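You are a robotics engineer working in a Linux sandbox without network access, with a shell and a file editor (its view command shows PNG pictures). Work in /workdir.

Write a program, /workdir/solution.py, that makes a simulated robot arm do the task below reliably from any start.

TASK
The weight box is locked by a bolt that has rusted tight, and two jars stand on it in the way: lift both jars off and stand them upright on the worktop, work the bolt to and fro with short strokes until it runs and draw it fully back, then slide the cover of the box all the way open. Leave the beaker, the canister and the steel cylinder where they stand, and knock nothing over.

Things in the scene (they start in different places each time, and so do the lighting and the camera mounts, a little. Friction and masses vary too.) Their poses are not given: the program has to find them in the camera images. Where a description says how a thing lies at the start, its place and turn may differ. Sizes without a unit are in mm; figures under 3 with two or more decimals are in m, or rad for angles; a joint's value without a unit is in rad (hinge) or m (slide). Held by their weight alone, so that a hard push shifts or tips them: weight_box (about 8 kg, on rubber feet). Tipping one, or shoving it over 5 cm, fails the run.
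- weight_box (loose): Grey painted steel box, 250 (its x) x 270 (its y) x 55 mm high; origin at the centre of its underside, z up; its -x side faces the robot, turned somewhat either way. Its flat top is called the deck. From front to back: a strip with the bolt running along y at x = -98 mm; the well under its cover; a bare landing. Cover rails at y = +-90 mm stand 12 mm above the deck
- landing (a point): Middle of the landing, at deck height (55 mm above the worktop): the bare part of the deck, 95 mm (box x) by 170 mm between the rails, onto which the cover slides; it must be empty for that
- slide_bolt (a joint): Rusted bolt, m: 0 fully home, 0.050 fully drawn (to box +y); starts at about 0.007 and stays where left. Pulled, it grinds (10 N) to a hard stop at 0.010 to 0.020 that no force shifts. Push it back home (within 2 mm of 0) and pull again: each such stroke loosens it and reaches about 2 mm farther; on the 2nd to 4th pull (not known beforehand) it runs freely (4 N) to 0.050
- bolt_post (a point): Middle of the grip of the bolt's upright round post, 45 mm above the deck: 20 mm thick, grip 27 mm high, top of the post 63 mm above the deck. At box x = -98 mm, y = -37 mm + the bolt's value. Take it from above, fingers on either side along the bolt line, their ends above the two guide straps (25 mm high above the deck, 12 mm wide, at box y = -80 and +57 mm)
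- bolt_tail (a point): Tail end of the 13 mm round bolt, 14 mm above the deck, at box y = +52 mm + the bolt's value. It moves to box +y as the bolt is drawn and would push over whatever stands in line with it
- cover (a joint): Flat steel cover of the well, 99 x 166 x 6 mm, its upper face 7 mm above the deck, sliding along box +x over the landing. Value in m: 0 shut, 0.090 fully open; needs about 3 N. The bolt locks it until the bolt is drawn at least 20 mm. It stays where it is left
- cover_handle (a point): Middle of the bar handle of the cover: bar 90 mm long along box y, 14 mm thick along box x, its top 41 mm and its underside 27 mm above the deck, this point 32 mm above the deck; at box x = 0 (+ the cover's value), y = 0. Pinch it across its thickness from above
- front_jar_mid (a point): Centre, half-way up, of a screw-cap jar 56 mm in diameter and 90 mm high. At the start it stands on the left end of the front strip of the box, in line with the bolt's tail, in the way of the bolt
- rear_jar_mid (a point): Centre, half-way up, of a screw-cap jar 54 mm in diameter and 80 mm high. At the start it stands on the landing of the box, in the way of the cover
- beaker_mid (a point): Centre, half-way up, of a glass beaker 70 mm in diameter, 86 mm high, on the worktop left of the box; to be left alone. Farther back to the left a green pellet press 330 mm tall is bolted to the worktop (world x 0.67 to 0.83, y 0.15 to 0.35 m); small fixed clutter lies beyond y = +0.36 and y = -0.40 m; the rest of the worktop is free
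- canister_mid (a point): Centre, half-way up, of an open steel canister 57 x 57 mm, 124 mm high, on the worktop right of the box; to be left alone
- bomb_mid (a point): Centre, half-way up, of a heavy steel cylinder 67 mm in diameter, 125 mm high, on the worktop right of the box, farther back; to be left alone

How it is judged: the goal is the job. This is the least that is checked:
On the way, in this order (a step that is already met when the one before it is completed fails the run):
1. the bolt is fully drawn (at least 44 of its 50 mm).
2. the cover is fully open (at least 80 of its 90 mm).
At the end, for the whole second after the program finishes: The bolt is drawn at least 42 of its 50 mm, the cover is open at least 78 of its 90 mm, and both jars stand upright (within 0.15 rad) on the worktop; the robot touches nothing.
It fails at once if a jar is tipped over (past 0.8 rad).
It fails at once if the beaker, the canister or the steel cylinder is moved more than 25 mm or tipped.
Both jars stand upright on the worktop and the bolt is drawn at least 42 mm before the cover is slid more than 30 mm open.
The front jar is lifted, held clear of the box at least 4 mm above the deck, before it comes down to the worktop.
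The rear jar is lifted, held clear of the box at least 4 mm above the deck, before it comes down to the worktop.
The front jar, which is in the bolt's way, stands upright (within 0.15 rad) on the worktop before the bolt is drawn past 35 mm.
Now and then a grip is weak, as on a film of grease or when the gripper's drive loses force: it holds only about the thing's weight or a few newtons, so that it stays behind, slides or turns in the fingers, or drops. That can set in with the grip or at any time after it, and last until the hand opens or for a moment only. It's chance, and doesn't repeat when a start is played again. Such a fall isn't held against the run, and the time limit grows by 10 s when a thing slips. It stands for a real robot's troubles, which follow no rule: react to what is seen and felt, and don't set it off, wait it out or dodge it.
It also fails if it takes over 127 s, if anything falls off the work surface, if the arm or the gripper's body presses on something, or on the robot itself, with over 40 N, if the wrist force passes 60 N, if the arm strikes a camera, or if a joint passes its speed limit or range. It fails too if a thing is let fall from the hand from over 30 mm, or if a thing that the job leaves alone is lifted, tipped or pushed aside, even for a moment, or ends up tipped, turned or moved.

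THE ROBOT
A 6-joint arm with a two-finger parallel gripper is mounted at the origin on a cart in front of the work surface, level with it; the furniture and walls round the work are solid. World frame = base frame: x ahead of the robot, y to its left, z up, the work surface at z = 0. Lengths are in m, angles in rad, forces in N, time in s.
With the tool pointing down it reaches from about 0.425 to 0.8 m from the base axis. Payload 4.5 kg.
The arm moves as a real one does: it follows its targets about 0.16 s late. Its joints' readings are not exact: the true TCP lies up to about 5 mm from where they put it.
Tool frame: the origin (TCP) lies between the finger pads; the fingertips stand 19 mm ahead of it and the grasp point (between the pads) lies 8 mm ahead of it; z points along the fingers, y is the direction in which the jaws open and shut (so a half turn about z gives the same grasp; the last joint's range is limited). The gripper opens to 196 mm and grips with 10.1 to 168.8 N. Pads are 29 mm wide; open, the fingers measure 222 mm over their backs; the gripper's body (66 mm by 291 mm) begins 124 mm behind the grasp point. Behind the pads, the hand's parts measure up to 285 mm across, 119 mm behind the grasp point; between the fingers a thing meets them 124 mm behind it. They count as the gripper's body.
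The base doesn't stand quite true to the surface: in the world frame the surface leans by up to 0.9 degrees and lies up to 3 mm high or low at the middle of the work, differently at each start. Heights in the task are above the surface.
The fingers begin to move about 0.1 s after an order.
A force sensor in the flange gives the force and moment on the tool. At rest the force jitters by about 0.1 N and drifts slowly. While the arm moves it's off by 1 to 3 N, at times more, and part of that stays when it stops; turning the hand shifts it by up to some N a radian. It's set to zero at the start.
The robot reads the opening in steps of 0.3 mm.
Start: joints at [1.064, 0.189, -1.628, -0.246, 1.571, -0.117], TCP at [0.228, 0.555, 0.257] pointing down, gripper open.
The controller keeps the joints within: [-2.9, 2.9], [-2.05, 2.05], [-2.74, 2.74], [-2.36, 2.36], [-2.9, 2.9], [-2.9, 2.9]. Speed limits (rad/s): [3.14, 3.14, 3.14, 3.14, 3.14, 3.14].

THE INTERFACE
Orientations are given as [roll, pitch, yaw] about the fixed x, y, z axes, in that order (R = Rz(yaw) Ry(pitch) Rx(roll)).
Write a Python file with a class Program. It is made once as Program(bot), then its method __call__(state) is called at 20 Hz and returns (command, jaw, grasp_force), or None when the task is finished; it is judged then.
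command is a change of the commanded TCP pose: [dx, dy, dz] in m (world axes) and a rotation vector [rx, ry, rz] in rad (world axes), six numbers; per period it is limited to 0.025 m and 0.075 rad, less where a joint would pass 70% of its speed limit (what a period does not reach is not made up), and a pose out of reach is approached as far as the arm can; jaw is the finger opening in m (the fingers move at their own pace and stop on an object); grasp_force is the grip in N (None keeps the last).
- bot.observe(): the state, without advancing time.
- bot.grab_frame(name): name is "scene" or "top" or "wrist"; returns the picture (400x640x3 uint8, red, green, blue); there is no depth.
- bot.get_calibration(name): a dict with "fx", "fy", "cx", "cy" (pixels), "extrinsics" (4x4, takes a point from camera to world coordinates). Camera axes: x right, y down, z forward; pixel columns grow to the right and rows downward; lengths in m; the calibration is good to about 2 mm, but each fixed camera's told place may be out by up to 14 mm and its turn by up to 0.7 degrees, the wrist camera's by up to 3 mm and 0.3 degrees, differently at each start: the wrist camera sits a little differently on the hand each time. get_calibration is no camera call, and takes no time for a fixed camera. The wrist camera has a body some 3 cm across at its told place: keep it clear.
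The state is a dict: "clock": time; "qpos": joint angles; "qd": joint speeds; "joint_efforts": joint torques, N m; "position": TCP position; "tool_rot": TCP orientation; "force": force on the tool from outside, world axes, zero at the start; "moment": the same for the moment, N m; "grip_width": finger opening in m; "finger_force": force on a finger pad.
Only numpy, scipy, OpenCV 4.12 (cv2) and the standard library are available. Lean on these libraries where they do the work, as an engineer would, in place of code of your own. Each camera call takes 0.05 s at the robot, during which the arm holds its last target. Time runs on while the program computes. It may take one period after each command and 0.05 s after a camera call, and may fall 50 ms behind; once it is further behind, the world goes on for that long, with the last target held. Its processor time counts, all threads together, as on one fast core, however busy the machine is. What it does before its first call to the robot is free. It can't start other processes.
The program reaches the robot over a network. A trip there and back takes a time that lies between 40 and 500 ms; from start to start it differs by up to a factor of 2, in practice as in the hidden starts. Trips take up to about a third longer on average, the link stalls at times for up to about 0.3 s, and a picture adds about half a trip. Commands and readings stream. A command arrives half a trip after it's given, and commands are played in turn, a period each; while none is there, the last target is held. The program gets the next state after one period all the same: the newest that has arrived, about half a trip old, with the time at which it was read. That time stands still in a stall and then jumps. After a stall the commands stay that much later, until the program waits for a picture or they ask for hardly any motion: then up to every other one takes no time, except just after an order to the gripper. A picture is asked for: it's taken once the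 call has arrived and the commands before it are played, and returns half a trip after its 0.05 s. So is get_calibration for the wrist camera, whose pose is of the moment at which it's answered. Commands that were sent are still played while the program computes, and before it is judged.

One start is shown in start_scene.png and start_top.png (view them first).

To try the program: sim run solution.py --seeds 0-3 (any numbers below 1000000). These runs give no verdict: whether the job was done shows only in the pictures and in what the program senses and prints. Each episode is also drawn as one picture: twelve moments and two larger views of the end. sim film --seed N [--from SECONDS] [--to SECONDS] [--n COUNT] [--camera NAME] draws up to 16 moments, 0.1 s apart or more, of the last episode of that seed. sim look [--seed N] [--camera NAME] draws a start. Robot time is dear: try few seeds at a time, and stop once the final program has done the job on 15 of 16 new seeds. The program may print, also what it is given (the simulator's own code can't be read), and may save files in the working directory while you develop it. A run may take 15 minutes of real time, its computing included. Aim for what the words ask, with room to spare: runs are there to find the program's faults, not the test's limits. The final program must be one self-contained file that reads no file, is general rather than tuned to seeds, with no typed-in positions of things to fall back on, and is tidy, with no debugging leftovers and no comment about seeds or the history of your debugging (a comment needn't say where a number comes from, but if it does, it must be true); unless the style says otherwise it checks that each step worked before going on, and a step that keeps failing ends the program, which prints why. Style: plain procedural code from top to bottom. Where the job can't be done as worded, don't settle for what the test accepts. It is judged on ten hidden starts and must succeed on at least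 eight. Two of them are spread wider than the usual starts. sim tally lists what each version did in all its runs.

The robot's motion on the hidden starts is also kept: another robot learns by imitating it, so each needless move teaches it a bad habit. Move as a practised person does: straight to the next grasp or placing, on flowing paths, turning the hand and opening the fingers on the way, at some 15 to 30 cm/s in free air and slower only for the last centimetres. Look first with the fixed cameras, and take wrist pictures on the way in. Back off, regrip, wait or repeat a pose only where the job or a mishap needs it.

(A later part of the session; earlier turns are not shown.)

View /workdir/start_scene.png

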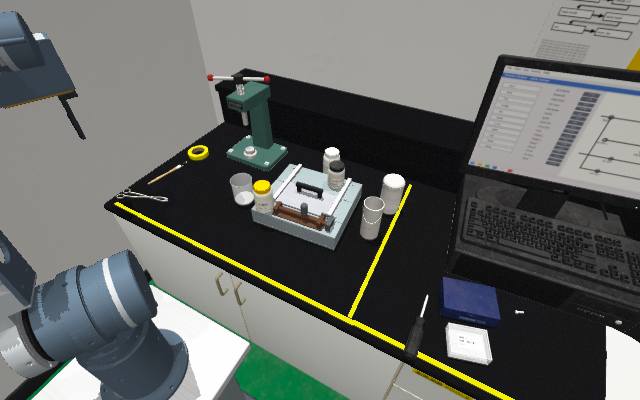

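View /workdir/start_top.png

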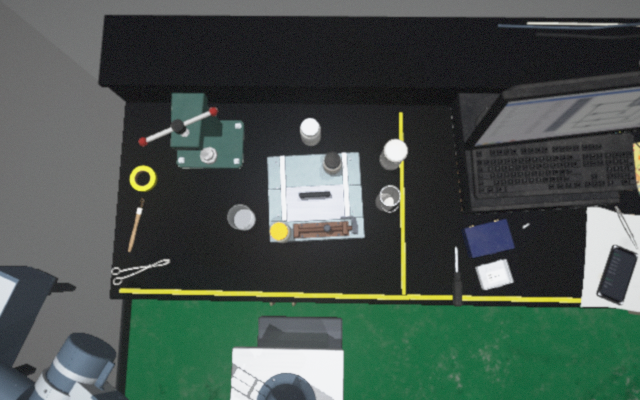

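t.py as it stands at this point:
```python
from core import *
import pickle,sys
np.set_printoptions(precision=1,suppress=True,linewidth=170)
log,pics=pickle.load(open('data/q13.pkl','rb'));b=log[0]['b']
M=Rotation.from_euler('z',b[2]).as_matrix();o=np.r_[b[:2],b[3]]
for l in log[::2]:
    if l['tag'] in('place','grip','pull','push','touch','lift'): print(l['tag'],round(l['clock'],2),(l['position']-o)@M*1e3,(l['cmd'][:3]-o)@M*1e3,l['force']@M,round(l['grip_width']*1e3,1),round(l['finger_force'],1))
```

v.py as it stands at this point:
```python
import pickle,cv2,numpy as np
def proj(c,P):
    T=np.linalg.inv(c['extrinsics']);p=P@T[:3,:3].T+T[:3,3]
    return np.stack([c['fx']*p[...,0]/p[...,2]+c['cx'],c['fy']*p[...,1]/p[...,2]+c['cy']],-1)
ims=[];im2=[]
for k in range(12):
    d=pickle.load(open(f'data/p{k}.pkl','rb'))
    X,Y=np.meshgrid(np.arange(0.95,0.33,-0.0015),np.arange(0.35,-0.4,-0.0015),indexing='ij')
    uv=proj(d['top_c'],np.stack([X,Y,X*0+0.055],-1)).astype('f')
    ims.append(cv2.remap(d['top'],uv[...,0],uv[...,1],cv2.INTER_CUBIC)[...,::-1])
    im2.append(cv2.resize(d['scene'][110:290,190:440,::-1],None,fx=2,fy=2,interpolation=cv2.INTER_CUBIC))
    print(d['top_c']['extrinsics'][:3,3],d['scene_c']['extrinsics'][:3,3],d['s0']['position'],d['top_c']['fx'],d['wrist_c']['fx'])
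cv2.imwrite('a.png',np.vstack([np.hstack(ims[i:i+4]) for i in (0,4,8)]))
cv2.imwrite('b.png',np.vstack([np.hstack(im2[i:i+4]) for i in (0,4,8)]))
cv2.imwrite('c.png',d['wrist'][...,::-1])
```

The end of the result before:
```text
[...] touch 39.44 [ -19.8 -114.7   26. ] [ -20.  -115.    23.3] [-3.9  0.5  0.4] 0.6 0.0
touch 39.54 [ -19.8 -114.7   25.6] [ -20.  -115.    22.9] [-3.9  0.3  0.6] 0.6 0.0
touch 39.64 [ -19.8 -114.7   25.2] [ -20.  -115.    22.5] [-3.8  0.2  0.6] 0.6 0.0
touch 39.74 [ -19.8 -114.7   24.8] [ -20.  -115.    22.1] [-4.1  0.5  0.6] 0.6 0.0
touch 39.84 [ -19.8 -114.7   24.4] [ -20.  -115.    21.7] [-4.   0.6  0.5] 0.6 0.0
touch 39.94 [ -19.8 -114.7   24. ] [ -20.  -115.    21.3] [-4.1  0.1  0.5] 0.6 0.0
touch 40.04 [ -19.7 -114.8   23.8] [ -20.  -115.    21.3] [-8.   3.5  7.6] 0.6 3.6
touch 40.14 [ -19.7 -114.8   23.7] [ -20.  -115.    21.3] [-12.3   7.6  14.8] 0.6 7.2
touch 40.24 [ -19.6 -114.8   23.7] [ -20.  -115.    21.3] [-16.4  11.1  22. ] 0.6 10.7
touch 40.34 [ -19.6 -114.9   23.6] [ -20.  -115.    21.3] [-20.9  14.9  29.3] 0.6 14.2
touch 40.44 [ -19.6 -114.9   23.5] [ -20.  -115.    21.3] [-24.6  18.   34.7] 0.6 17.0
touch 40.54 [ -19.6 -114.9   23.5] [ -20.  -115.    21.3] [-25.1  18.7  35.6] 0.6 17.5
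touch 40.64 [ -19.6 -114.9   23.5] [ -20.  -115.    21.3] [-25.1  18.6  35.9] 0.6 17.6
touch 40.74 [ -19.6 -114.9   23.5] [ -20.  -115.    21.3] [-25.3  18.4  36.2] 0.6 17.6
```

```bash
cd /workdir; sim film --seed 1 --from 26 --to 36 --n 12 --camera wrist
```

```text
picture: /workdir/pics/part_0_1.png
```

View /workdir/pics/part_0_1.png

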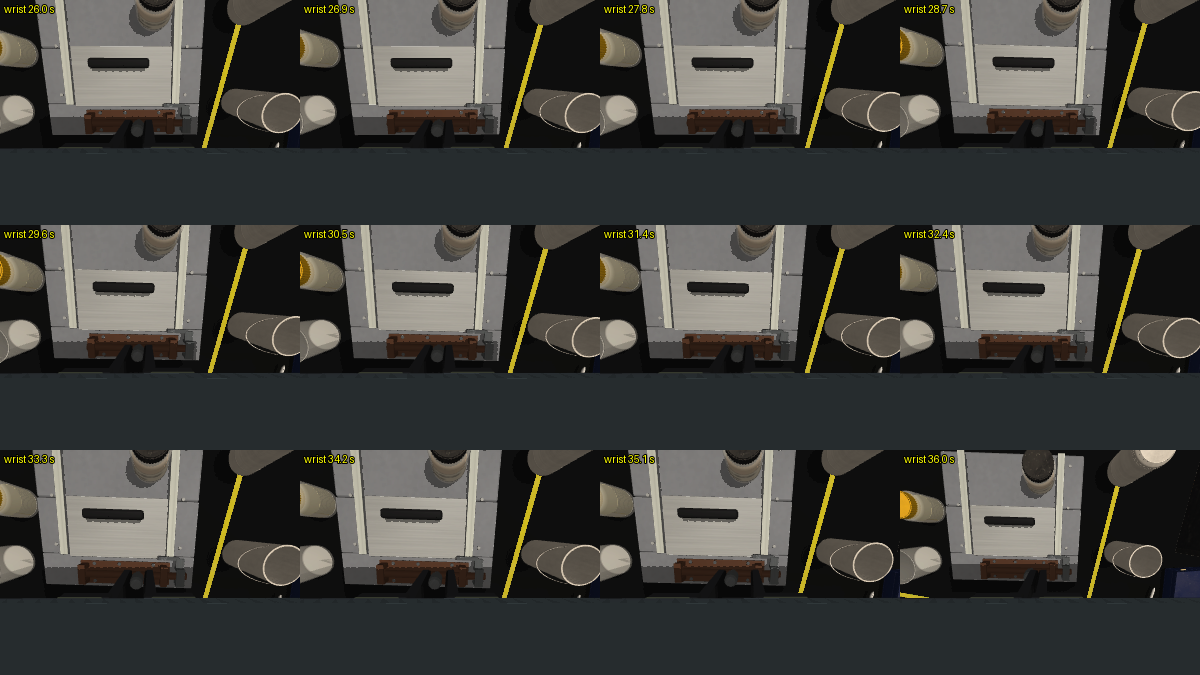

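```bash
cd /workdir; cat > solution.py <<'E'
"""Lift two jars off the weight box, work its rusted bolt free and slide its cover open.

The job is the generator do_job(), which yields one motion command per control period.
A hand pose is (x, y, z, yaw) of the TCP, pointing down. A box pose is (x, y, deck height, yaw).
"""
from types import SimpleNamespace

import cv2
import numpy as np
from scipy.ndimage import distance_transform_edt, map_coordinates, uniform_filter1d
from scipy.optimize import least_squares
from scipy.spatial.transform import Rotation

cv2.setNumThreads(1)

# The robot
DT = 0.05
FINGERTIP = 0.019           # ahead of the TCP
GRASP_POINT = 0.008         # ahead of the TCP
WRIST_ROWS = 255            # the gripper's body hides the wrist picture below this row
REACH = (0.43, 0.77)
HAND_OUTLINE = np.array([(x, y) for x in (-0.033, 0.033) for y in np.linspace(-0.146, 0.146, 7)]
                        + [(0.095, 0.0), (0.095, 0.035)])    # body and camera, tool x and y

# Speeds and forces
TRAVEL, CARRY, APPROACH, CREEP = 0.26, 0.17, 0.13, 0.007
TURN_RATE = 1.2
JAR_GRIP = 16.0
LIGHT_GRIP = 10.1           # the fingers give way at twice this, which spares the box at a hard stop
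STOP_FORCE = 14.0
TRIES = 4

# The box, in its own frame, heights above the deck
DECK = 0.055
BOX_HALF = np.array([0.125, 0.135])
BOLT_X, POST_HOME_Y, POST_HEIGHT, POST_TOP, POST_THICK = -0.098, -0.037, 0.045, 0.063, 0.020
BOLT_TRAVEL = 0.050
HANDLE_HEIGHT, HANDLE_THICK = 0.032, 0.014
COVER_TRAVEL = 0.090

# The jars; 'zone' is the part of the deck to search (box x, box y, radius)
FRONT_JAR = SimpleNamespace(name="front jar", height=0.090, cap=0.025, yellow=True, zone=(-0.098, 0.100, 0.04))
REAR_JAR = SimpleNamespace(name="rear jar", height=0.080, cap=0.023, yellow=False, zone=(0.078, 0.0, 0.075))
JAR_RADIUS = 0.028
CAP_DEPTH = 0.007           # from the top of a jar to the middle of its cap
JAR_OPENING = 0.076
JAR_BITE = 0.019            # how far the fingertips reach down a jar
JAR_LIFT = 0.030            # clears the rails, and leaves a jar that stays behind below the fingertips

# The fixed surroundings, as (centre, half size)
PRESS = (np.array([0.75, 0.25]), np.array([0.08, 0.10]))
FREE_WORKTOP = (np.array([0.585, -0.02]), np.array([0.295, 0.38]))
TALLEST = 0.145             # nothing loose reaches higher
MAP_STEP = 0.004


class Failed(Exception):
    """A step that keeps failing."""


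# ---------------------------------------------------------------- geometry

def axes(yaw):
    """Rows: the x and the y axis of a frame turned by yaw."""
    return np.array([[np.cos(yaw), np.sin(yaw)], [-np.sin(yaw), np.cos(yaw)]])


def from_box(box, local):
    return box[:2] + np.asarray(local) @ axes(box[3])


def to_box(box, xy):
    return (xy - box[:2]) @ axes(box[3]).T


def grid(low, high, step):
    ticks = [np.arange(a, b + step / 2, step) for a, b in zip(low, high)]
    return np.stack(np.meshgrid(*ticks, indexing="ij"), -1)


def rectangle_gap(xy, centre, half):
    """Distance to a rectangle, negative inside it."""
    out = np.abs(xy - centre) - half
    return np.linalg.norm(np.maximum(out, 0), axis=-1) + np.minimum(out.max(-1), 0)


def tool_matrix(state):
    matrix = np.eye(4)
    matrix[:3, :3] = Rotation.from_euler("xyz", state["tool_rot"]).as_matrix()
    matrix[:3, 3] = state["position"]
    return matrix


# ---------------------------------------------------------------- vision
# A view is a camera's calibration together with its "image".

def project(view, xy, z):
    camera = view["extrinsics"]
    point = (np.concatenate([xy, np.full_like(xy[..., :1], z)], -1) - camera[:3, 3]) @ camera[:3, :3]
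    return point[..., :2] / point[..., 2:] * [view["fx"], view["fy"]] + [view["cx"], view["cy"]]


def back_project(view, pixels, z):
    camera = view["extrinsics"]
    ray = (pixels - [view["cx"], view["cy"]]) / [view["fx"], view["fy"]]
    ray = np.concatenate([ray, np.ones_like(ray[..., :1])], -1) @ camera[:3, :3].T
    return camera[:2, 3] + ray[..., :2] * (z - camera[2, 3]) / ray[..., 2:]


def colours(view, xy, z):
    """The colours seen at a 2-D array of points on the level z."""
    pixels = project(view, xy, z).astype(np.float32)
    return cv2.remap(view["image"], pixels, None, cv2.INTER_LINEAR,
                     borderMode=cv2.BORDER_REPLICATE).astype(np.float32)


def search_box(view):
    """Rough box pose: a bright rectangle on the dark worktop with a rusty strip along its front."""
    xy = grid((0.2, -0.52), (0.95, 0.42), MAP_STEP)
    rgb = colours(view, xy, DECK)
    bright = np.clip((rgb.min(-1) - 70) / 40, 0, 1)
    rusty = np.clip((rgb[..., 0] - rgb[..., 1] - 10) / 20, 0, 1) * (rgb[..., 0] < 210)
    patch = grid((-0.2, -0.2), (0.2, 0.2), MAP_STEP)
    best, box = 0.6, None
    for yaw in np.radians(np.arange(-60, 61, 3)):
        local = patch @ axes(yaw).T
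        gap = rectangle_gap(local, 0, BOX_HALF)
        strip = rectangle_gap(local, (BOLT_X, -0.012), (0.02, 0.075)) < 0
        inside, outside = (gap < 0) & (gap > -0.03) & ~strip, (gap > 0) & (gap < 0.02)
        score = cv2.matchTemplate(bright, np.float32(inside / inside.sum() - outside / outside.sum()), cv2.TM_CCORR)
        score += 0.3 * cv2.matchTemplate(rusty, np.float32(strip / strip.sum()), cv2.TM_CCORR)
        _, peak, _, (col, row) = cv2.minMaxLoc(score)
        if peak > best:
            best, box = peak, np.r_[xy[row + len(patch) // 2, col + len(patch) // 2], DECK, yaw]
    return box


def fit_box(view, box, fit_height):
    """Refine a box pose on the deck's outline; None if too little of the outline agrees."""
    normals = np.repeat([[1, 0], [-1, 0], [0, 1], [0, -1]], 30, 0)
    rim = (normals + np.tile(np.linspace(-0.92, 0.92, 30), 4)[:, None] * normals[:, ::-1]) * BOX_HALF
    each = np.arange(len(rim))
    height = box[2]
    for reach, loss in ((0.036, "soft_l1"), (0.012, "cauchy"), (0.005, "cauchy")):
        xy = from_box(box, rim[:, None] + np.arange(-reach, reach, 0.0005)[:, None] * normals[:, None])
        grey = uniform_filter1d(colours(view, xy, box[2]).mean(-1), 5)
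        fall = -np.gradient(grey, axis=1) * (np.roll(grey, -6, 1) < 100)
        edge = fall.argmax(1)
        pixels = project(view, xy[each, edge], box[2])
        wall_hidden = ((to_box(box, view["extrinsics"][:2, 3]) - rim) * normals).sum(1) < 0.04 * view["extrinsics"][2, 3]
        in_picture = ((pixels > 3) & (pixels < np.array(view["image"].shape[1::-1]) - 4)).all(1)
        use = (fall[each, edge] > 4) & in_picture & wall_hidden

        def misfit(pose):
            off = ((to_box(pose, back_project(view, pixels, pose[2])) - rim) * normals).sum(1)
            return np.r_[off[use], (pose[2] - height) * (0.1 if fit_height else 10)]

        fit = least_squares(misfit, box, loss=loss, f_scale=0.001, x_scale=[1, 1, 3, 8])
        box = fit.x
    agreeing = np.abs(normals[use][np.abs(fit.fun[:-1]) < 0.002]).sum(0)
    return box if agreeing.min() >= 14 else None


def find_cap(view, jar, floor, near, reach):
    """Centre of the cap of a jar standing on the level floor, and how much of its rim shows (0 to 1)."""
    half = round(jar.cap * 1000) + 4
    xy = grid(near - reach - half / 1000, near + reach + half / 1000, 0.001)
    rgb = cv2.GaussianBlur(colours(view, xy, floor + jar.height - CAP_DEPTH), (0, 0), 1) + 20
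    shade = 2 * np.log(rgb[..., 2] / rgb[..., :2].mean(-1)) if jar.yellow else np.log(rgb.mean(-1))
    slope = np.stack(np.gradient(shade), -1)
    slope /= np.hypot(np.linalg.norm(slope, axis=-1, keepdims=True), 0.06)
    spokes = grid((-half, -half), (half, half), 1.0)
    radius = np.linalg.norm(spokes, axis=-1, keepdims=True)
    ring = np.exp(-0.5 * (radius - jar.cap * 1000) ** 2)
    score = cv2.matchTemplate(np.float32(slope), np.float32(ring / ring.sum() * spokes / np.maximum(radius, 1)),
                              cv2.TM_CCORR)
    _, peak, _, (col, row) = cv2.minMaxLoc(score)
    return xy[row + half, col + half], peak


def find_band(profile, places, thickness):
    """Where a profile dips over the given thickness, and by how much it is lower than both flanks."""
    step = places[1] - places[0]
    flank = round((thickness / 2 + 0.004) / step)
    sides = uniform_filter1d(profile, round(0.008 / step) | 1)
    middle = uniform_filter1d(profile, round(thickness / step) | 1)[flank:-flank]
    left, right = sides[:-2 * flank] - middle, sides[2 * flank:] - middle
    best = np.argmax(np.minimum(left, right) + (left + right) / 2)
    return places[best + flank], min(left[best], right[best])


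def find_bolt(view, box):
    """The bolt's value, from its grey post against the rust; None if the post is not seen."""
    local = grid((BOLT_X - 0.005, POST_HOME_Y - 0.025), (BOLT_X + 0.005, POST_HOME_Y + 0.075), 0.0005)
    rgb = colours(view, from_box(box, local), box[2] + POST_HEIGHT + 0.005) + 10
    rust = np.clip(np.log(rgb[..., 0] / rgb[..., 2]), 0, 0.4).mean(0)
    y, contrast = find_band(rust, local[0, :, 1], POST_THICK)
    return y - POST_HOME_Y if contrast > 0.12 else None


def find_cover(view, box):
    """The cover's value, from its dark handle; None if the handle is not seen."""
    local = grid((-0.028, -0.010), (0.028, 0.035), 0.0005)
    grey = colours(view, from_box(box, local), box[2] + HANDLE_HEIGHT + 0.003).mean(-1) + 10
    x, contrast = find_band(np.log(grey).mean(1), local[:, 0, 0], HANDLE_THICK)
    return x if contrast > 0.25 else None


def map_bystanders(view, box):
    """A function that gives, for points in the box frame, the distance to the things round the box."""
    local = grid((-0.5, -0.6), (0.5, 0.6), MAP_STEP)
    xy = from_box(box, local)
    pale = cv2.GaussianBlur(colours(view, xy, 0.0).min(-1), (0, 0), 0.8)
    stands_out = cv2.morphologyEx(pale, cv2.MORPH_TOPHAT, np.ones((35, 35))) > 35
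    on_deck = to_box(box, back_project(view, project(view, xy, 0.0), box[2]))
    taken = stands_out & (rectangle_gap(on_deck, 0, BOX_HALF) > 0.014) & (rectangle_gap(local, 0, BOX_HALF) > 0.008)
    taken = cv2.morphologyEx(np.uint8(taken), cv2.MORPH_OPEN, np.ones((2, 2)))
    distance = distance_transform_edt(taken == 0) * MAP_STEP
    return lambda points: map_coordinates(distance, np.moveaxis((points - local[0, 0]) / MAP_STEP, -1, 0),
                                          order=1, mode="nearest")


# ---------------------------------------------------------------- where to stand a jar

def press_gap(xy, yaw):
    """Distance from the hand, with its TCP over xy, to the pellet press."""
    return rectangle_gap(xy[..., None, :] + HAND_OUTLINE @ axes(yaw), *PRESS).min(-1)


def plan_carry(box, bystanders, start, other_jar):
    """The nearest roomy spot for the jar at start: (spot, hand yaw, lift above the deck)."""
    spots = grid(start - 0.40, start + 0.40, 0.01).reshape(-1, 2)
    radius = np.linalg.norm(spots, axis=1)
    local = to_box(box, spots)
    room = np.minimum(bystanders(local), np.linalg.norm(spots - other_jar, axis=1) - JAR_RADIUS)
    keep = ((radius > REACH[0]) & (radius < REACH[1]) & (room > 0.068)
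            & (rectangle_gap(local, 0, BOX_HALF) > 0.062)
            & (rectangle_gap(spots, *FREE_WORKTOP) < -0.065) & (rectangle_gap(spots, *PRESS) > 0.07))
    spots, room = spots[keep], room[keep]
    if not len(spots):
        raise Failed("there is no free spot on the worktop")

    paths = start + np.linspace(0.1, 1, 19)[:, None, None] * (spots - start)
    local = to_box(box, paths)
    passing = np.min([bystanders(local),
                      np.linalg.norm(paths - other_jar, axis=-1) - JAR_RADIUS,
                      rectangle_gap(local, 0, (0.007, 0.045)) + 0.008,
                      rectangle_gap(local, (BOLT_X, -0.03), (0.02, 0.07)) + 0.008], axis=(0, 1))
    low = passing > JAR_RADIUS + 0.015
    cost = (np.linalg.norm(spots - start, axis=1) + 0.3 * ~low
            + 1.5 * np.maximum(0.085 - room, 0) + 2 * np.maximum(0.058 - passing, 0) * low)

    turns = np.radians([0, 20, -20, 40, -40, 60, -60, 80])
    shortlist = np.argsort(cost)[:400]
    checked = np.concatenate([np.broadcast_to(start, (1, len(shortlist), 2)), paths[2::4, shortlist]])
    total = np.array([np.where(press_gap(checked, box[3] + turn).min(0) > 0.02,
                               cost[shortlist] + 0.06 * abs(turn), np.inf) for turn in turns])
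    turn, choice = np.unravel_index(total.argmin(), total.shape)
    if np.isinf(total[turn, choice]):
        raise Failed("the hand cannot carry the jar clear of the press")
    best = shortlist[choice]
    return spots[best], box[3] + turns[turn], JAR_LIFT if low[best] else TALLEST + 0.012 - DECK


# ---------------------------------------------------------------- motion
# r holds the robot: its newest state, and the commanded pose, jaw opening and grip force.

def step(r, change):
    r.pose = r.pose + change
    yield [*change[:3], 0.0, 0.0, change[3]]


def hold(r, seconds):
    for _ in range(round(seconds / DT)):
        yield from step(r, np.zeros(4))


def move(r, *legs, until=None, jaw=None):
    """Flow through (pose, speed) legs with rounded corners, setting the jaw once the first leg is behind.

    Stops early, and returns True, as soon as until() holds."""
    pieces, pose = [], r.pose
    for goal, speed in legs:
        change = np.asarray(goal) - pose
        periods = int(max(np.linalg.norm(change[:3]) / speed, abs(change[3]) / TURN_RATE) / DT) + 1
        pieces.append(np.tile(change / periods, (periods, 1)))
        pose = pose + change
    window = np.hanning(10)[1:-1]
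    changes = np.apply_along_axis(np.convolve, 0, np.vstack(pieces), window / window.sum())
    for index, change in enumerate(changes):
        if until and until():
            return True
        if jaw is not None and index == min(len(pieces[0]) + 4, len(changes) - 1):
            r.jaw = jaw
        yield from step(r, change)
    return False


def rise_and_go(r, clear, goal, jaw):
    """Straight up to the height clear, and on to the goal."""
    up = np.r_[r.pose[:2], max(clear, r.pose[2]), r.pose[3]]
    yield from move(r, (up, TRAVEL * 0.8), (goal, TRAVEL), jaw=jaw)


def wrist_view(r):
    """Take a wrist picture once the arm has caught up; the force at rest is noted as zero."""
    yield from hold(r, 0.2)
    image = r.bot.grab_frame("wrist")
    r.state = r.bot.observe()
    r.force_zero = np.array(r.state["force"])
    return dict(r.wrist_lens, extrinsics=tool_matrix(r.state) @ r.wrist_mount, image=image[:WRIST_ROWS])


def felt_force(r):
    return r.state["force"] - r.force_zero


def grip(r, thickness, force):
    """Close the fingers; True once they press firmly on something of about this thickness."""
    r.jaw, r.grip_force = 0.0, force
    for _ in range(round(1.8 / DT)):
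        yield from hold(r, DT)
        if r.state["finger_force"] > 0.7 * force and abs(r.state["grip_width"] - thickness) < 0.007:
            return True
    return False


def release(r, opening):
    r.jaw = opening
    yield from hold(r, 0.2)


# ---------------------------------------------------------------- the jars

def jar_look_pose(box, xy, yaw):
    """Above a jar and a little short of it, so that the wrist camera sees its whole cap."""
    return np.r_[xy - 0.02 * axes(yaw)[0], box[2] + 0.15, yaw]


def carry_jar(r, spot, lift):
    """Lift the gripped jar, carry it to the spot and lower it until it stands; False if it is lost."""
    _, _, z, yaw = r.pose
    width = r.state["grip_width"]
    standing = z - DECK

    def lost():
        return r.state["grip_width"] < width - 0.008

    def landed():
        return r.state["position"][2] < standing + 0.02 and felt_force(r)[2] > 3.0

    yield from move(r, (r.pose + [0, 0, lift, 0], APPROACH), ((*spot, z + lift, yaw), CARRY),
                    ((*spot, standing + 0.004, yaw), APPROACH), ((*spot, standing - 0.016, yaw), CREEP),
                    until=lambda: lost() or landed())
    if lost() or not landed():
        return False
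    height = r.state["position"][2]
    yield from move(r, ((*spot, height, yaw), APPROACH))
    return abs(height - standing) < 0.008


def find_lost_jar(r, jar, box, start, spot):
    """Open the hand, look down on the way just gone and return (where the jar stands, whether on the box)."""
    yield from release(r, JAR_OPENING + 0.02)
    yaw = r.pose[3]
    for near in (r.state["position"][:2].copy(), start, spot):
        yield from rise_and_go(r, box[2] + 0.13, np.r_[near - 0.04 * axes(yaw)[0], box[2] + 0.19, yaw], JAR_OPENING)
        view = yield from wrist_view(r)
        sightings = []
        for on_box, floor in ((True, box[2]), (False, box[2] - DECK)):
            xy, score = find_cap(view, jar, floor, near, 0.09)
            if score > 0.5 and on_box == (rectangle_gap(to_box(box, xy), 0, BOX_HALF) < 0.01):
                sightings.append((score, xy, on_box))
        if sightings:
            return max(sightings, key=lambda sighting: sighting[0])[1:]
    raise Failed(f"the {jar.name} slipped and is not seen standing anywhere")


def move_jar(r, jar, box, bystanders, xy, other_jar, view=None):
    """Stand the jar at xy on the worktop and return where. A view taken above it saves a look."""
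    for _ in range(TRIES):
        spot, yaw, lift = plan_carry(box, bystanders, xy, other_jar)
        if view is None:
            yield from rise_and_go(r, box[2] + jar.height + 0.04, jar_look_pose(box, xy, yaw), JAR_OPENING)
            view = yield from wrist_view(r)
        seen, score = find_cap(view, jar, box[2], xy, 0.02)
        view = None
        if score < 0.4:
            continue
        xy = seen
        grasp = np.r_[xy, box[2] + jar.height - JAR_BITE + FINGERTIP, yaw]
        yield from move(r, (grasp + [0, 0, JAR_BITE + 0.015, 0], TRAVEL * 0.7), (grasp, APPROACH))
        if not (yield from grip(r, 2 * jar.cap, JAR_GRIP)):
            print(f"{jar.name}: no firm grip")
            yield from release(r, JAR_OPENING)
            continue
        if (yield from carry_jar(r, spot, lift)):
            yield from release(r, JAR_OPENING)
            return spot
        print(f"{jar.name}: slipped")
        xy, on_box = yield from find_lost_jar(r, jar, box, xy, spot)
        if not on_box:
            return xy
    raise Failed(f"the {jar.name} could not be moved off the box")


# ---------------------------------------------------------------- the bolt and the cover
# A slider is a grip that runs on a line: home (xy at value 0), axis, thickness, opening and name.

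def regrip(r, slider, xy):
    """Open the hand, centre it on the slider's grip at xy and close it again."""
    for _ in range(TRIES):
        print(f"{slider.name}: weak grip, taking it again")
        r.jaw = max(slider.opening, r.state["grip_width"] + 0.006)
        yield from move(r, (np.r_[xy, r.pose[2:]], APPROACH))
        yield from hold(r, 0.3)
        if (yield from grip(r, slider.thickness, LIGHT_GRIP)):
            return
    raise Failed(f"the {slider.name} cannot be gripped")


def take_slider(r, slider, value, z, yaw):
    xy = slider.home + value * slider.axis
    grasp = np.r_[xy, z, yaw]
    yield from move(r, (grasp + [0, 0, 0.035, 0], TRAVEL * 0.7), (grasp, APPROACH))
    if not (yield from grip(r, slider.thickness, LIGHT_GRIP)):
        yield from regrip(r, slider, xy)


def push_to_stop(r, slider, sign, top_speed, stretches):
    """Drive the slider in the direction sign until it meets a stop, and return its value there.

    The hand creeps through each (from, to) stretch of values in which a stop is expected."""
    way = sign * slider.axis
    stretches = [(sign * a, sign * b) for a, b in stretches]
    speed, slips, forces = 0.0, 0, []
    while True:
        yielded = max(r.state["grip_width"] - slider.thickness, 0)
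        reached = (r.state["position"][:2] - slider.home) @ way - yielded / 2
        ordered = (r.pose[:2] - slider.home) @ way
        forces = forces[-1:] + [-felt_force(r)[:2] @ way]
        if min(forces) > STOP_FORCE:
            return sign * reached
        if ordered - reached > 0.004 and (yielded > 0.005 and max(forces) > -STOP_FORCE / 2
                                          or r.state["grip_width"] < slider.thickness / 2):
            slips += 1
            if slips > TRIES:
                raise Failed(f"the {slider.name} keeps slipping")
            yield from hold(r, 0.6)
            yielded = max(r.state["grip_width"] - slider.thickness, 0)
            yield from regrip(r, slider, r.state["position"][:2] - yielded / 2 * way)
            speed = 0.0
            continue
        if reached > stretches[0][1]:
            if len(stretches) == 1 or min(forces) > 0.7 * STOP_FORCE:
                return sign * reached
            stretches.pop(0)
        braking = np.sqrt(CREEP ** 2 + 2 * 0.2 * max(stretches[0][0] - ordered - speed * DT, 0))
        speed = min(speed + 0.4 * DT, braking, top_speed)
        if ordered > stretches[0][1] + 0.015:
            raise Failed(f"the arm does not follow with the {slider.name}")
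        yield from step(r, np.r_[speed * DT * way, 0, 0])


def draw_bolt(r, box):
    """Work the bolt to and fro until it runs, and leave it fully drawn. Returns the box pose as seen."""
    for attempt in range(TRIES):
        above = np.r_[from_box(box, (BOLT_X, POST_HOME_Y + 0.007)), box[2] + 0.135 + 0.02 * attempt, box[3]]
        yield from rise_and_go(r, box[2] + 0.085, above, 0.044)
        view = yield from wrist_view(r)
        seen = fit_box(view, box, True)
        value = None if seen is None else find_bolt(view, seen)
        if value is not None:
            break
    else:
        raise Failed("the bolt's post is not seen")
    box = seen
    bolt = SimpleNamespace(name="bolt", home=from_box(box, (BOLT_X, POST_HOME_Y)), axis=axes(box[3])[1],
                           thickness=POST_THICK, opening=0.044)
    yield from take_slider(r, bolt, value, box[2] + POST_HEIGHT + GRASP_POINT, box[3])

    jam = (0.009, 0.025)
    for _ in range(8):
        value = yield from push_to_stop(r, bolt, +1, 0.06, [jam, (BOLT_TRAVEL - 0.001, BOLT_TRAVEL + 0.010)])
        if value > BOLT_TRAVEL - 0.004:
            yield from release(r, bolt.opening)
            return box
        jam = (value, value + 0.006)
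        home = yield from push_to_stop(r, bolt, -1, 0.06, [(0.0, -0.010)])
        bolt.home = bolt.home + min(home + 0.001, 0.004) * bolt.axis
    raise Failed("the bolt does not come free")


def open_cover(r, box):
    yaw = box[3] + np.pi / 2
    for attempt in range(TRIES):
        above = np.r_[box[:2], box[2] + 0.10 + 0.02 * attempt, yaw]
        yield from rise_and_go(r, box[2] + POST_TOP + FINGERTIP + 0.016, above, 0.040)
        value = find_cover((yield from wrist_view(r)), box)
        if value is not None:
            break
    else:
        raise Failed("the cover's handle is not seen")
    cover = SimpleNamespace(name="cover", home=from_box(box, (value, 0)), axis=axes(box[3])[0],
                            thickness=HANDLE_THICK, opening=0.040)
    yield from take_slider(r, cover, 0.001, box[2] + HANDLE_HEIGHT + GRASP_POINT, yaw)
    for _ in range(2):
        value = yield from push_to_stop(r, cover, +1, 0.12, [(COVER_TRAVEL - 0.002, COVER_TRAVEL + 0.008)])
        if value > COVER_TRAVEL - 0.005:
            yield from release(r, cover.opening)
            return
        yield from move(r, (np.r_[cover.home + max(value - 0.005, 0) * cover.axis, r.pose[2:]], APPROACH))
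        yield from hold(r, 0.6)
    raise Failed(f"the cover sticks at {value * 1000:.0f} mm")


# ---------------------------------------------------------------- the job

def survey(r):
    """From the overhead camera: the box pose, the jars' places in the box frame and the things round it."""
    for _ in range(TRIES):
        view = dict(r.bot.get_calibration("top"), image=r.bot.grab_frame("top"))
        box = search_box(view)
        box = None if box is None else fit_box(view, box, False)
        if box is None:
            continue
        caps = [find_cap(view, jar, DECK, from_box(box, jar.zone[:2]), jar.zone[2]) for jar in (FRONT_JAR, REAR_JAR)]
        if min(score for _, score in caps) > 0.4:
            return box, [to_box(box, xy) for xy, _ in caps], map_bystanders(view, box)
    raise Failed("the box and its jars are not seen from above")


def do_job(r):
    r.wrist_lens = r.bot.get_calibration("wrist")
    r.wrist_mount = np.linalg.inv(tool_matrix(r.state)) @ r.wrist_lens["extrinsics"]
    box, (front, rear), bystanders = survey(r)

    # Swing in above the front jar, where the wrist camera sees the whole deck.
    r.jaw = JAR_OPENING
    above = np.r_[from_box(box, front - (0.0, 0.01)), DECK + 0.155, box[3]]
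    via = (r.pose + above) / 2
    via[:2] *= max(1, REACH[0] / np.linalg.norm(via[:2]))
    yield from move(r, (via, TRAVEL), (above, TRAVEL))
    for _ in range(TRIES):
        view = yield from wrist_view(r)
        seen = fit_box(view, box, True)
        if seen is not None:
            break
        yield from move(r, (r.pose + [0, 0, 0.03, 0], APPROACH))
    else:
        raise Failed("the wrist camera does not find the box")
    box = seen

    front, rear = from_box(box, front), from_box(box, rear)
    front = yield from move_jar(r, FRONT_JAR, box, bystanders, front, rear, view)
    yield from move_jar(r, REAR_JAR, box, bystanders, rear, front)
    box = yield from draw_bolt(r, box)
    yield from open_cover(r, box)
    yield from move(r, (r.pose + [0, 0, 0.07, 0], APPROACH))
    yield from hold(r, 0.2)
    print("done: both jars are on the worktop, the bolt is drawn and the cover is open")


class Program:
    def __init__(self, bot):
        state = bot.observe()
        self.robot = SimpleNamespace(bot=bot, state=state, pose=np.r_[state["position"], state["tool_rot"][2]],
                                     jaw=state["grip_width"], grip_force=JAR_GRIP)
        self.job = do_job(self.robot)

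    def __call__(self, state):
        self.robot.state = state
        try:
            return next(self.job), self.robot.jaw, self.robot.grip_force
        except StopIteration:
            return None
        except Failed as reason:
            print("giving up:", reason)
            return None
E
cat > dbg_tail.py <<'E'

import pickle, os, time, inspect
np.set_printoptions(precision=4,suppress=True,legacy='1.25')
LOG=[];PICS=[];EV=[];G={}
def _wrap(name,show):
    f=globals()[name]
    if inspect.isgeneratorfunction(f):
        def g(*a,**k):
            G['tag']=name
            o=yield from f(*a,**k)
            if name=='wrist_view': PICS.append(o)
            if name=='draw_bolt': G['box']=o
            if show: print('%.1f'%G['r'].state['clock'],name,show(a,o))
            return o
    else:
        def g(*a,**k):
            o=f(*a,**k)
            if name=='search_box': PICS.append(a[0])
            EV.append((name,o if name!='map_bystanders' else None))
            if show: print('%.1f'%G['r'].state['clock'],name,show(a,o))
            return o
    globals()[name]=g
for n,s in dict(search_box=None,fit_box=lambda a,o:o,find_cap=lambda a,o:(o[0],round(o[1],2)),find_band=lambda a,o:np.array(o),plan_carry=lambda a,o:(o[0],round(o[1]-a[0][3],2),o[2],round(np.linalg.norm(o[0]-a[2]),3)),
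    wrist_view=None,grip=lambda a,o:(o,round(a[0].state['grip_width'],4)),carry_jar=lambda a,o:o,push_to_stop=lambda a,o:round(o,4),draw_bolt=None,find_lost_jar=lambda a,o:o,release=None).items(): _wrap(n,s)
_job=do_job
def do_job(r):
    G['r']=r
    yield from _job(r)
    if TOUCH:
        b=G['box'];q=from_box(b,(-.02,-.115));G['tag']='touch'
        yield from rise_and_go(r,.16,np.r_[q,.16,b[3]],0.0)
        v=yield from wrist_view(r)
        yield from move(r,(np.r_[q,b[2]+.019+.012,b[3]],.1),(np.r_[q,b[2]+.019-.008,b[3]],.004),until=lambda:r.state['position'][2]<b[2]+.031 and np.linalg.norm(felt_force(r))>4)
        print('TOUCH deck',round(r.state['position'][2]-.019,4),'vision',round(b[2],4))
        yield from move(r,(r.pose+[0,0,.1,0],.15))
    r.bot.grab_frame('top')
_P=Program
class Program(_P):
    def __call__(s,st):
        o=_P.__call__(s,st);r=s.robot
        LOG.append(dict(st,cmd=r.pose.copy(),jaw=r.jaw,tag=G.get('tag'),f0=getattr(r,'force_zero',np.zeros(3))))
        if o is not None and 'INJECT' in globals(): o=INJECT(r,o)
        if o is None:
            n='data/r%d.pkl'%(time.time()*1000%1e8);pickle.dump((LOG,PICS,EV,G.get('box')),open(n,'wb'));print(n)
        return o
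E
(cat solution.py; echo TOUCH=1; cat dbg_tail.py) > dbg.py
cat > t.py <<'E'
from solution import *
import pickle,time
ims=[]
for k in range(12):
    d=pickle.load(open(f'data/p{k}.pkl','rb'));v=dict(d['top_c'],image=d['top'])
    class B:
        get_calibration=lambda s,n:d['top_c']
        grab_frame=lambda s,n:d['top']
    t=time.time();box,(f,r_),by=survey(SimpleNamespace(bot=B()));t1=time.time()
    f,r_=from_box(box,f),from_box(box,r_)
    p1=plan_carry(box,by,f,r_);p2=plan_carry(box,by,r_,p1[0]);print(box.round(3),round(t1-t,2),round((time.time()-t1)/2,3),[(round(p[1]-box[3],2),round(p[2],3)) for p in (p1,p2)])
    xy=grid((0.26,-0.42),(0.92,0.38),0.0016)[::-1,::-1];im=colours(v,xy,0.0)
    im[by(to_box(box,xy))<0.002]*=np.float32([1,.5,.5]);im=np.ascontiguousarray(im[...,::-1].astype('u1'))
    px=lambda p:(int((0.38-p[1])/.0016),int((0.92-p[0])/.0016))
    for s,p in ((f,p1),(r_,p2)):
        cv2.line(im,px(s),px(p[0]),(0,255,0),1);cv2.circle(im,px(p[0]),17,(0,255,0),1)
        cv2.polylines(im,[np.array([px(q) for q in p[0]+HAND_OUTLINE[[0,6,13,7]]@axes(p[1])])],True,(255,200,0))
    ims.append(im)
cv2.imwrite('a.png',np.vstack([np.hstack(ims[i:i+4]) for i in (0,4,8)]))
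E
python3 t.py
```

View /workdir/a.png

```text
[ 0.522 -0.099  0.055 -0.406] 0.18 0.025 [(np.float64(0.0), 0.03), (np.float64(0.0), 0.03)]
[ 0.571 -0.034  0.055  0.01 ] 0.15 0.007 [(np.float64(0.0), 0.03), (np.float64(-1.05), 0.03)]
[ 0.532 -0.114  0.055  0.196] 0.15 0.02 [(np.float64(0.0), 0.03), (np.float64(0.0), 0.03)]
[ 0.597 -0.031  0.055  0.027] 0.15 0.008 [(np.float64(0.0), 0.03), (np.float64(0.35), 0.102)]
[ 0.55  -0.151  0.055 -0.224] 0.15 0.021 [(np.float64(0.0), 0.03), (np.float64(0.0), 0.03)]
[ 0.536 -0.097  0.055 -0.179] 0.16 0.013 [(np.float64(0.0), 0.03), (np.float64(0.0), 0.03)]
[ 0.561 -0.063  0.055 -0.401] 0.16 0.015 [(np.float64(0.0), 0.03), (np.float64(0.0), 0.03)]
[ 0.593 -0.091  0.055  0.176] 0.16 0.022 [(np.float64(0.7), 0.03), (np.float64(0.0), 0.102)]
[ 0.562 -0.036  0.055 -0.361] 0.19 0.016 [(np.float64(0.0), 0.03), (np.float64(0.0), 0.03)]
[ 0.541 -0.09   0.055  0.109] 0.23 0.022 [(np.float64(-0.35), 0.03), (np.float64(0.0), 0.03)]
[ 0.574 -0.046  0.055  0.042] 0.24 0.011 [(np.float64(0.35), 0.03), (np.float64(-1.05), 0.03)]
[ 0.512 -0.045  0.055 -0.554] 0.24 0.03 [(np.float64(0.0), 0.03), (np.float64(0.0), 0.03)]
```

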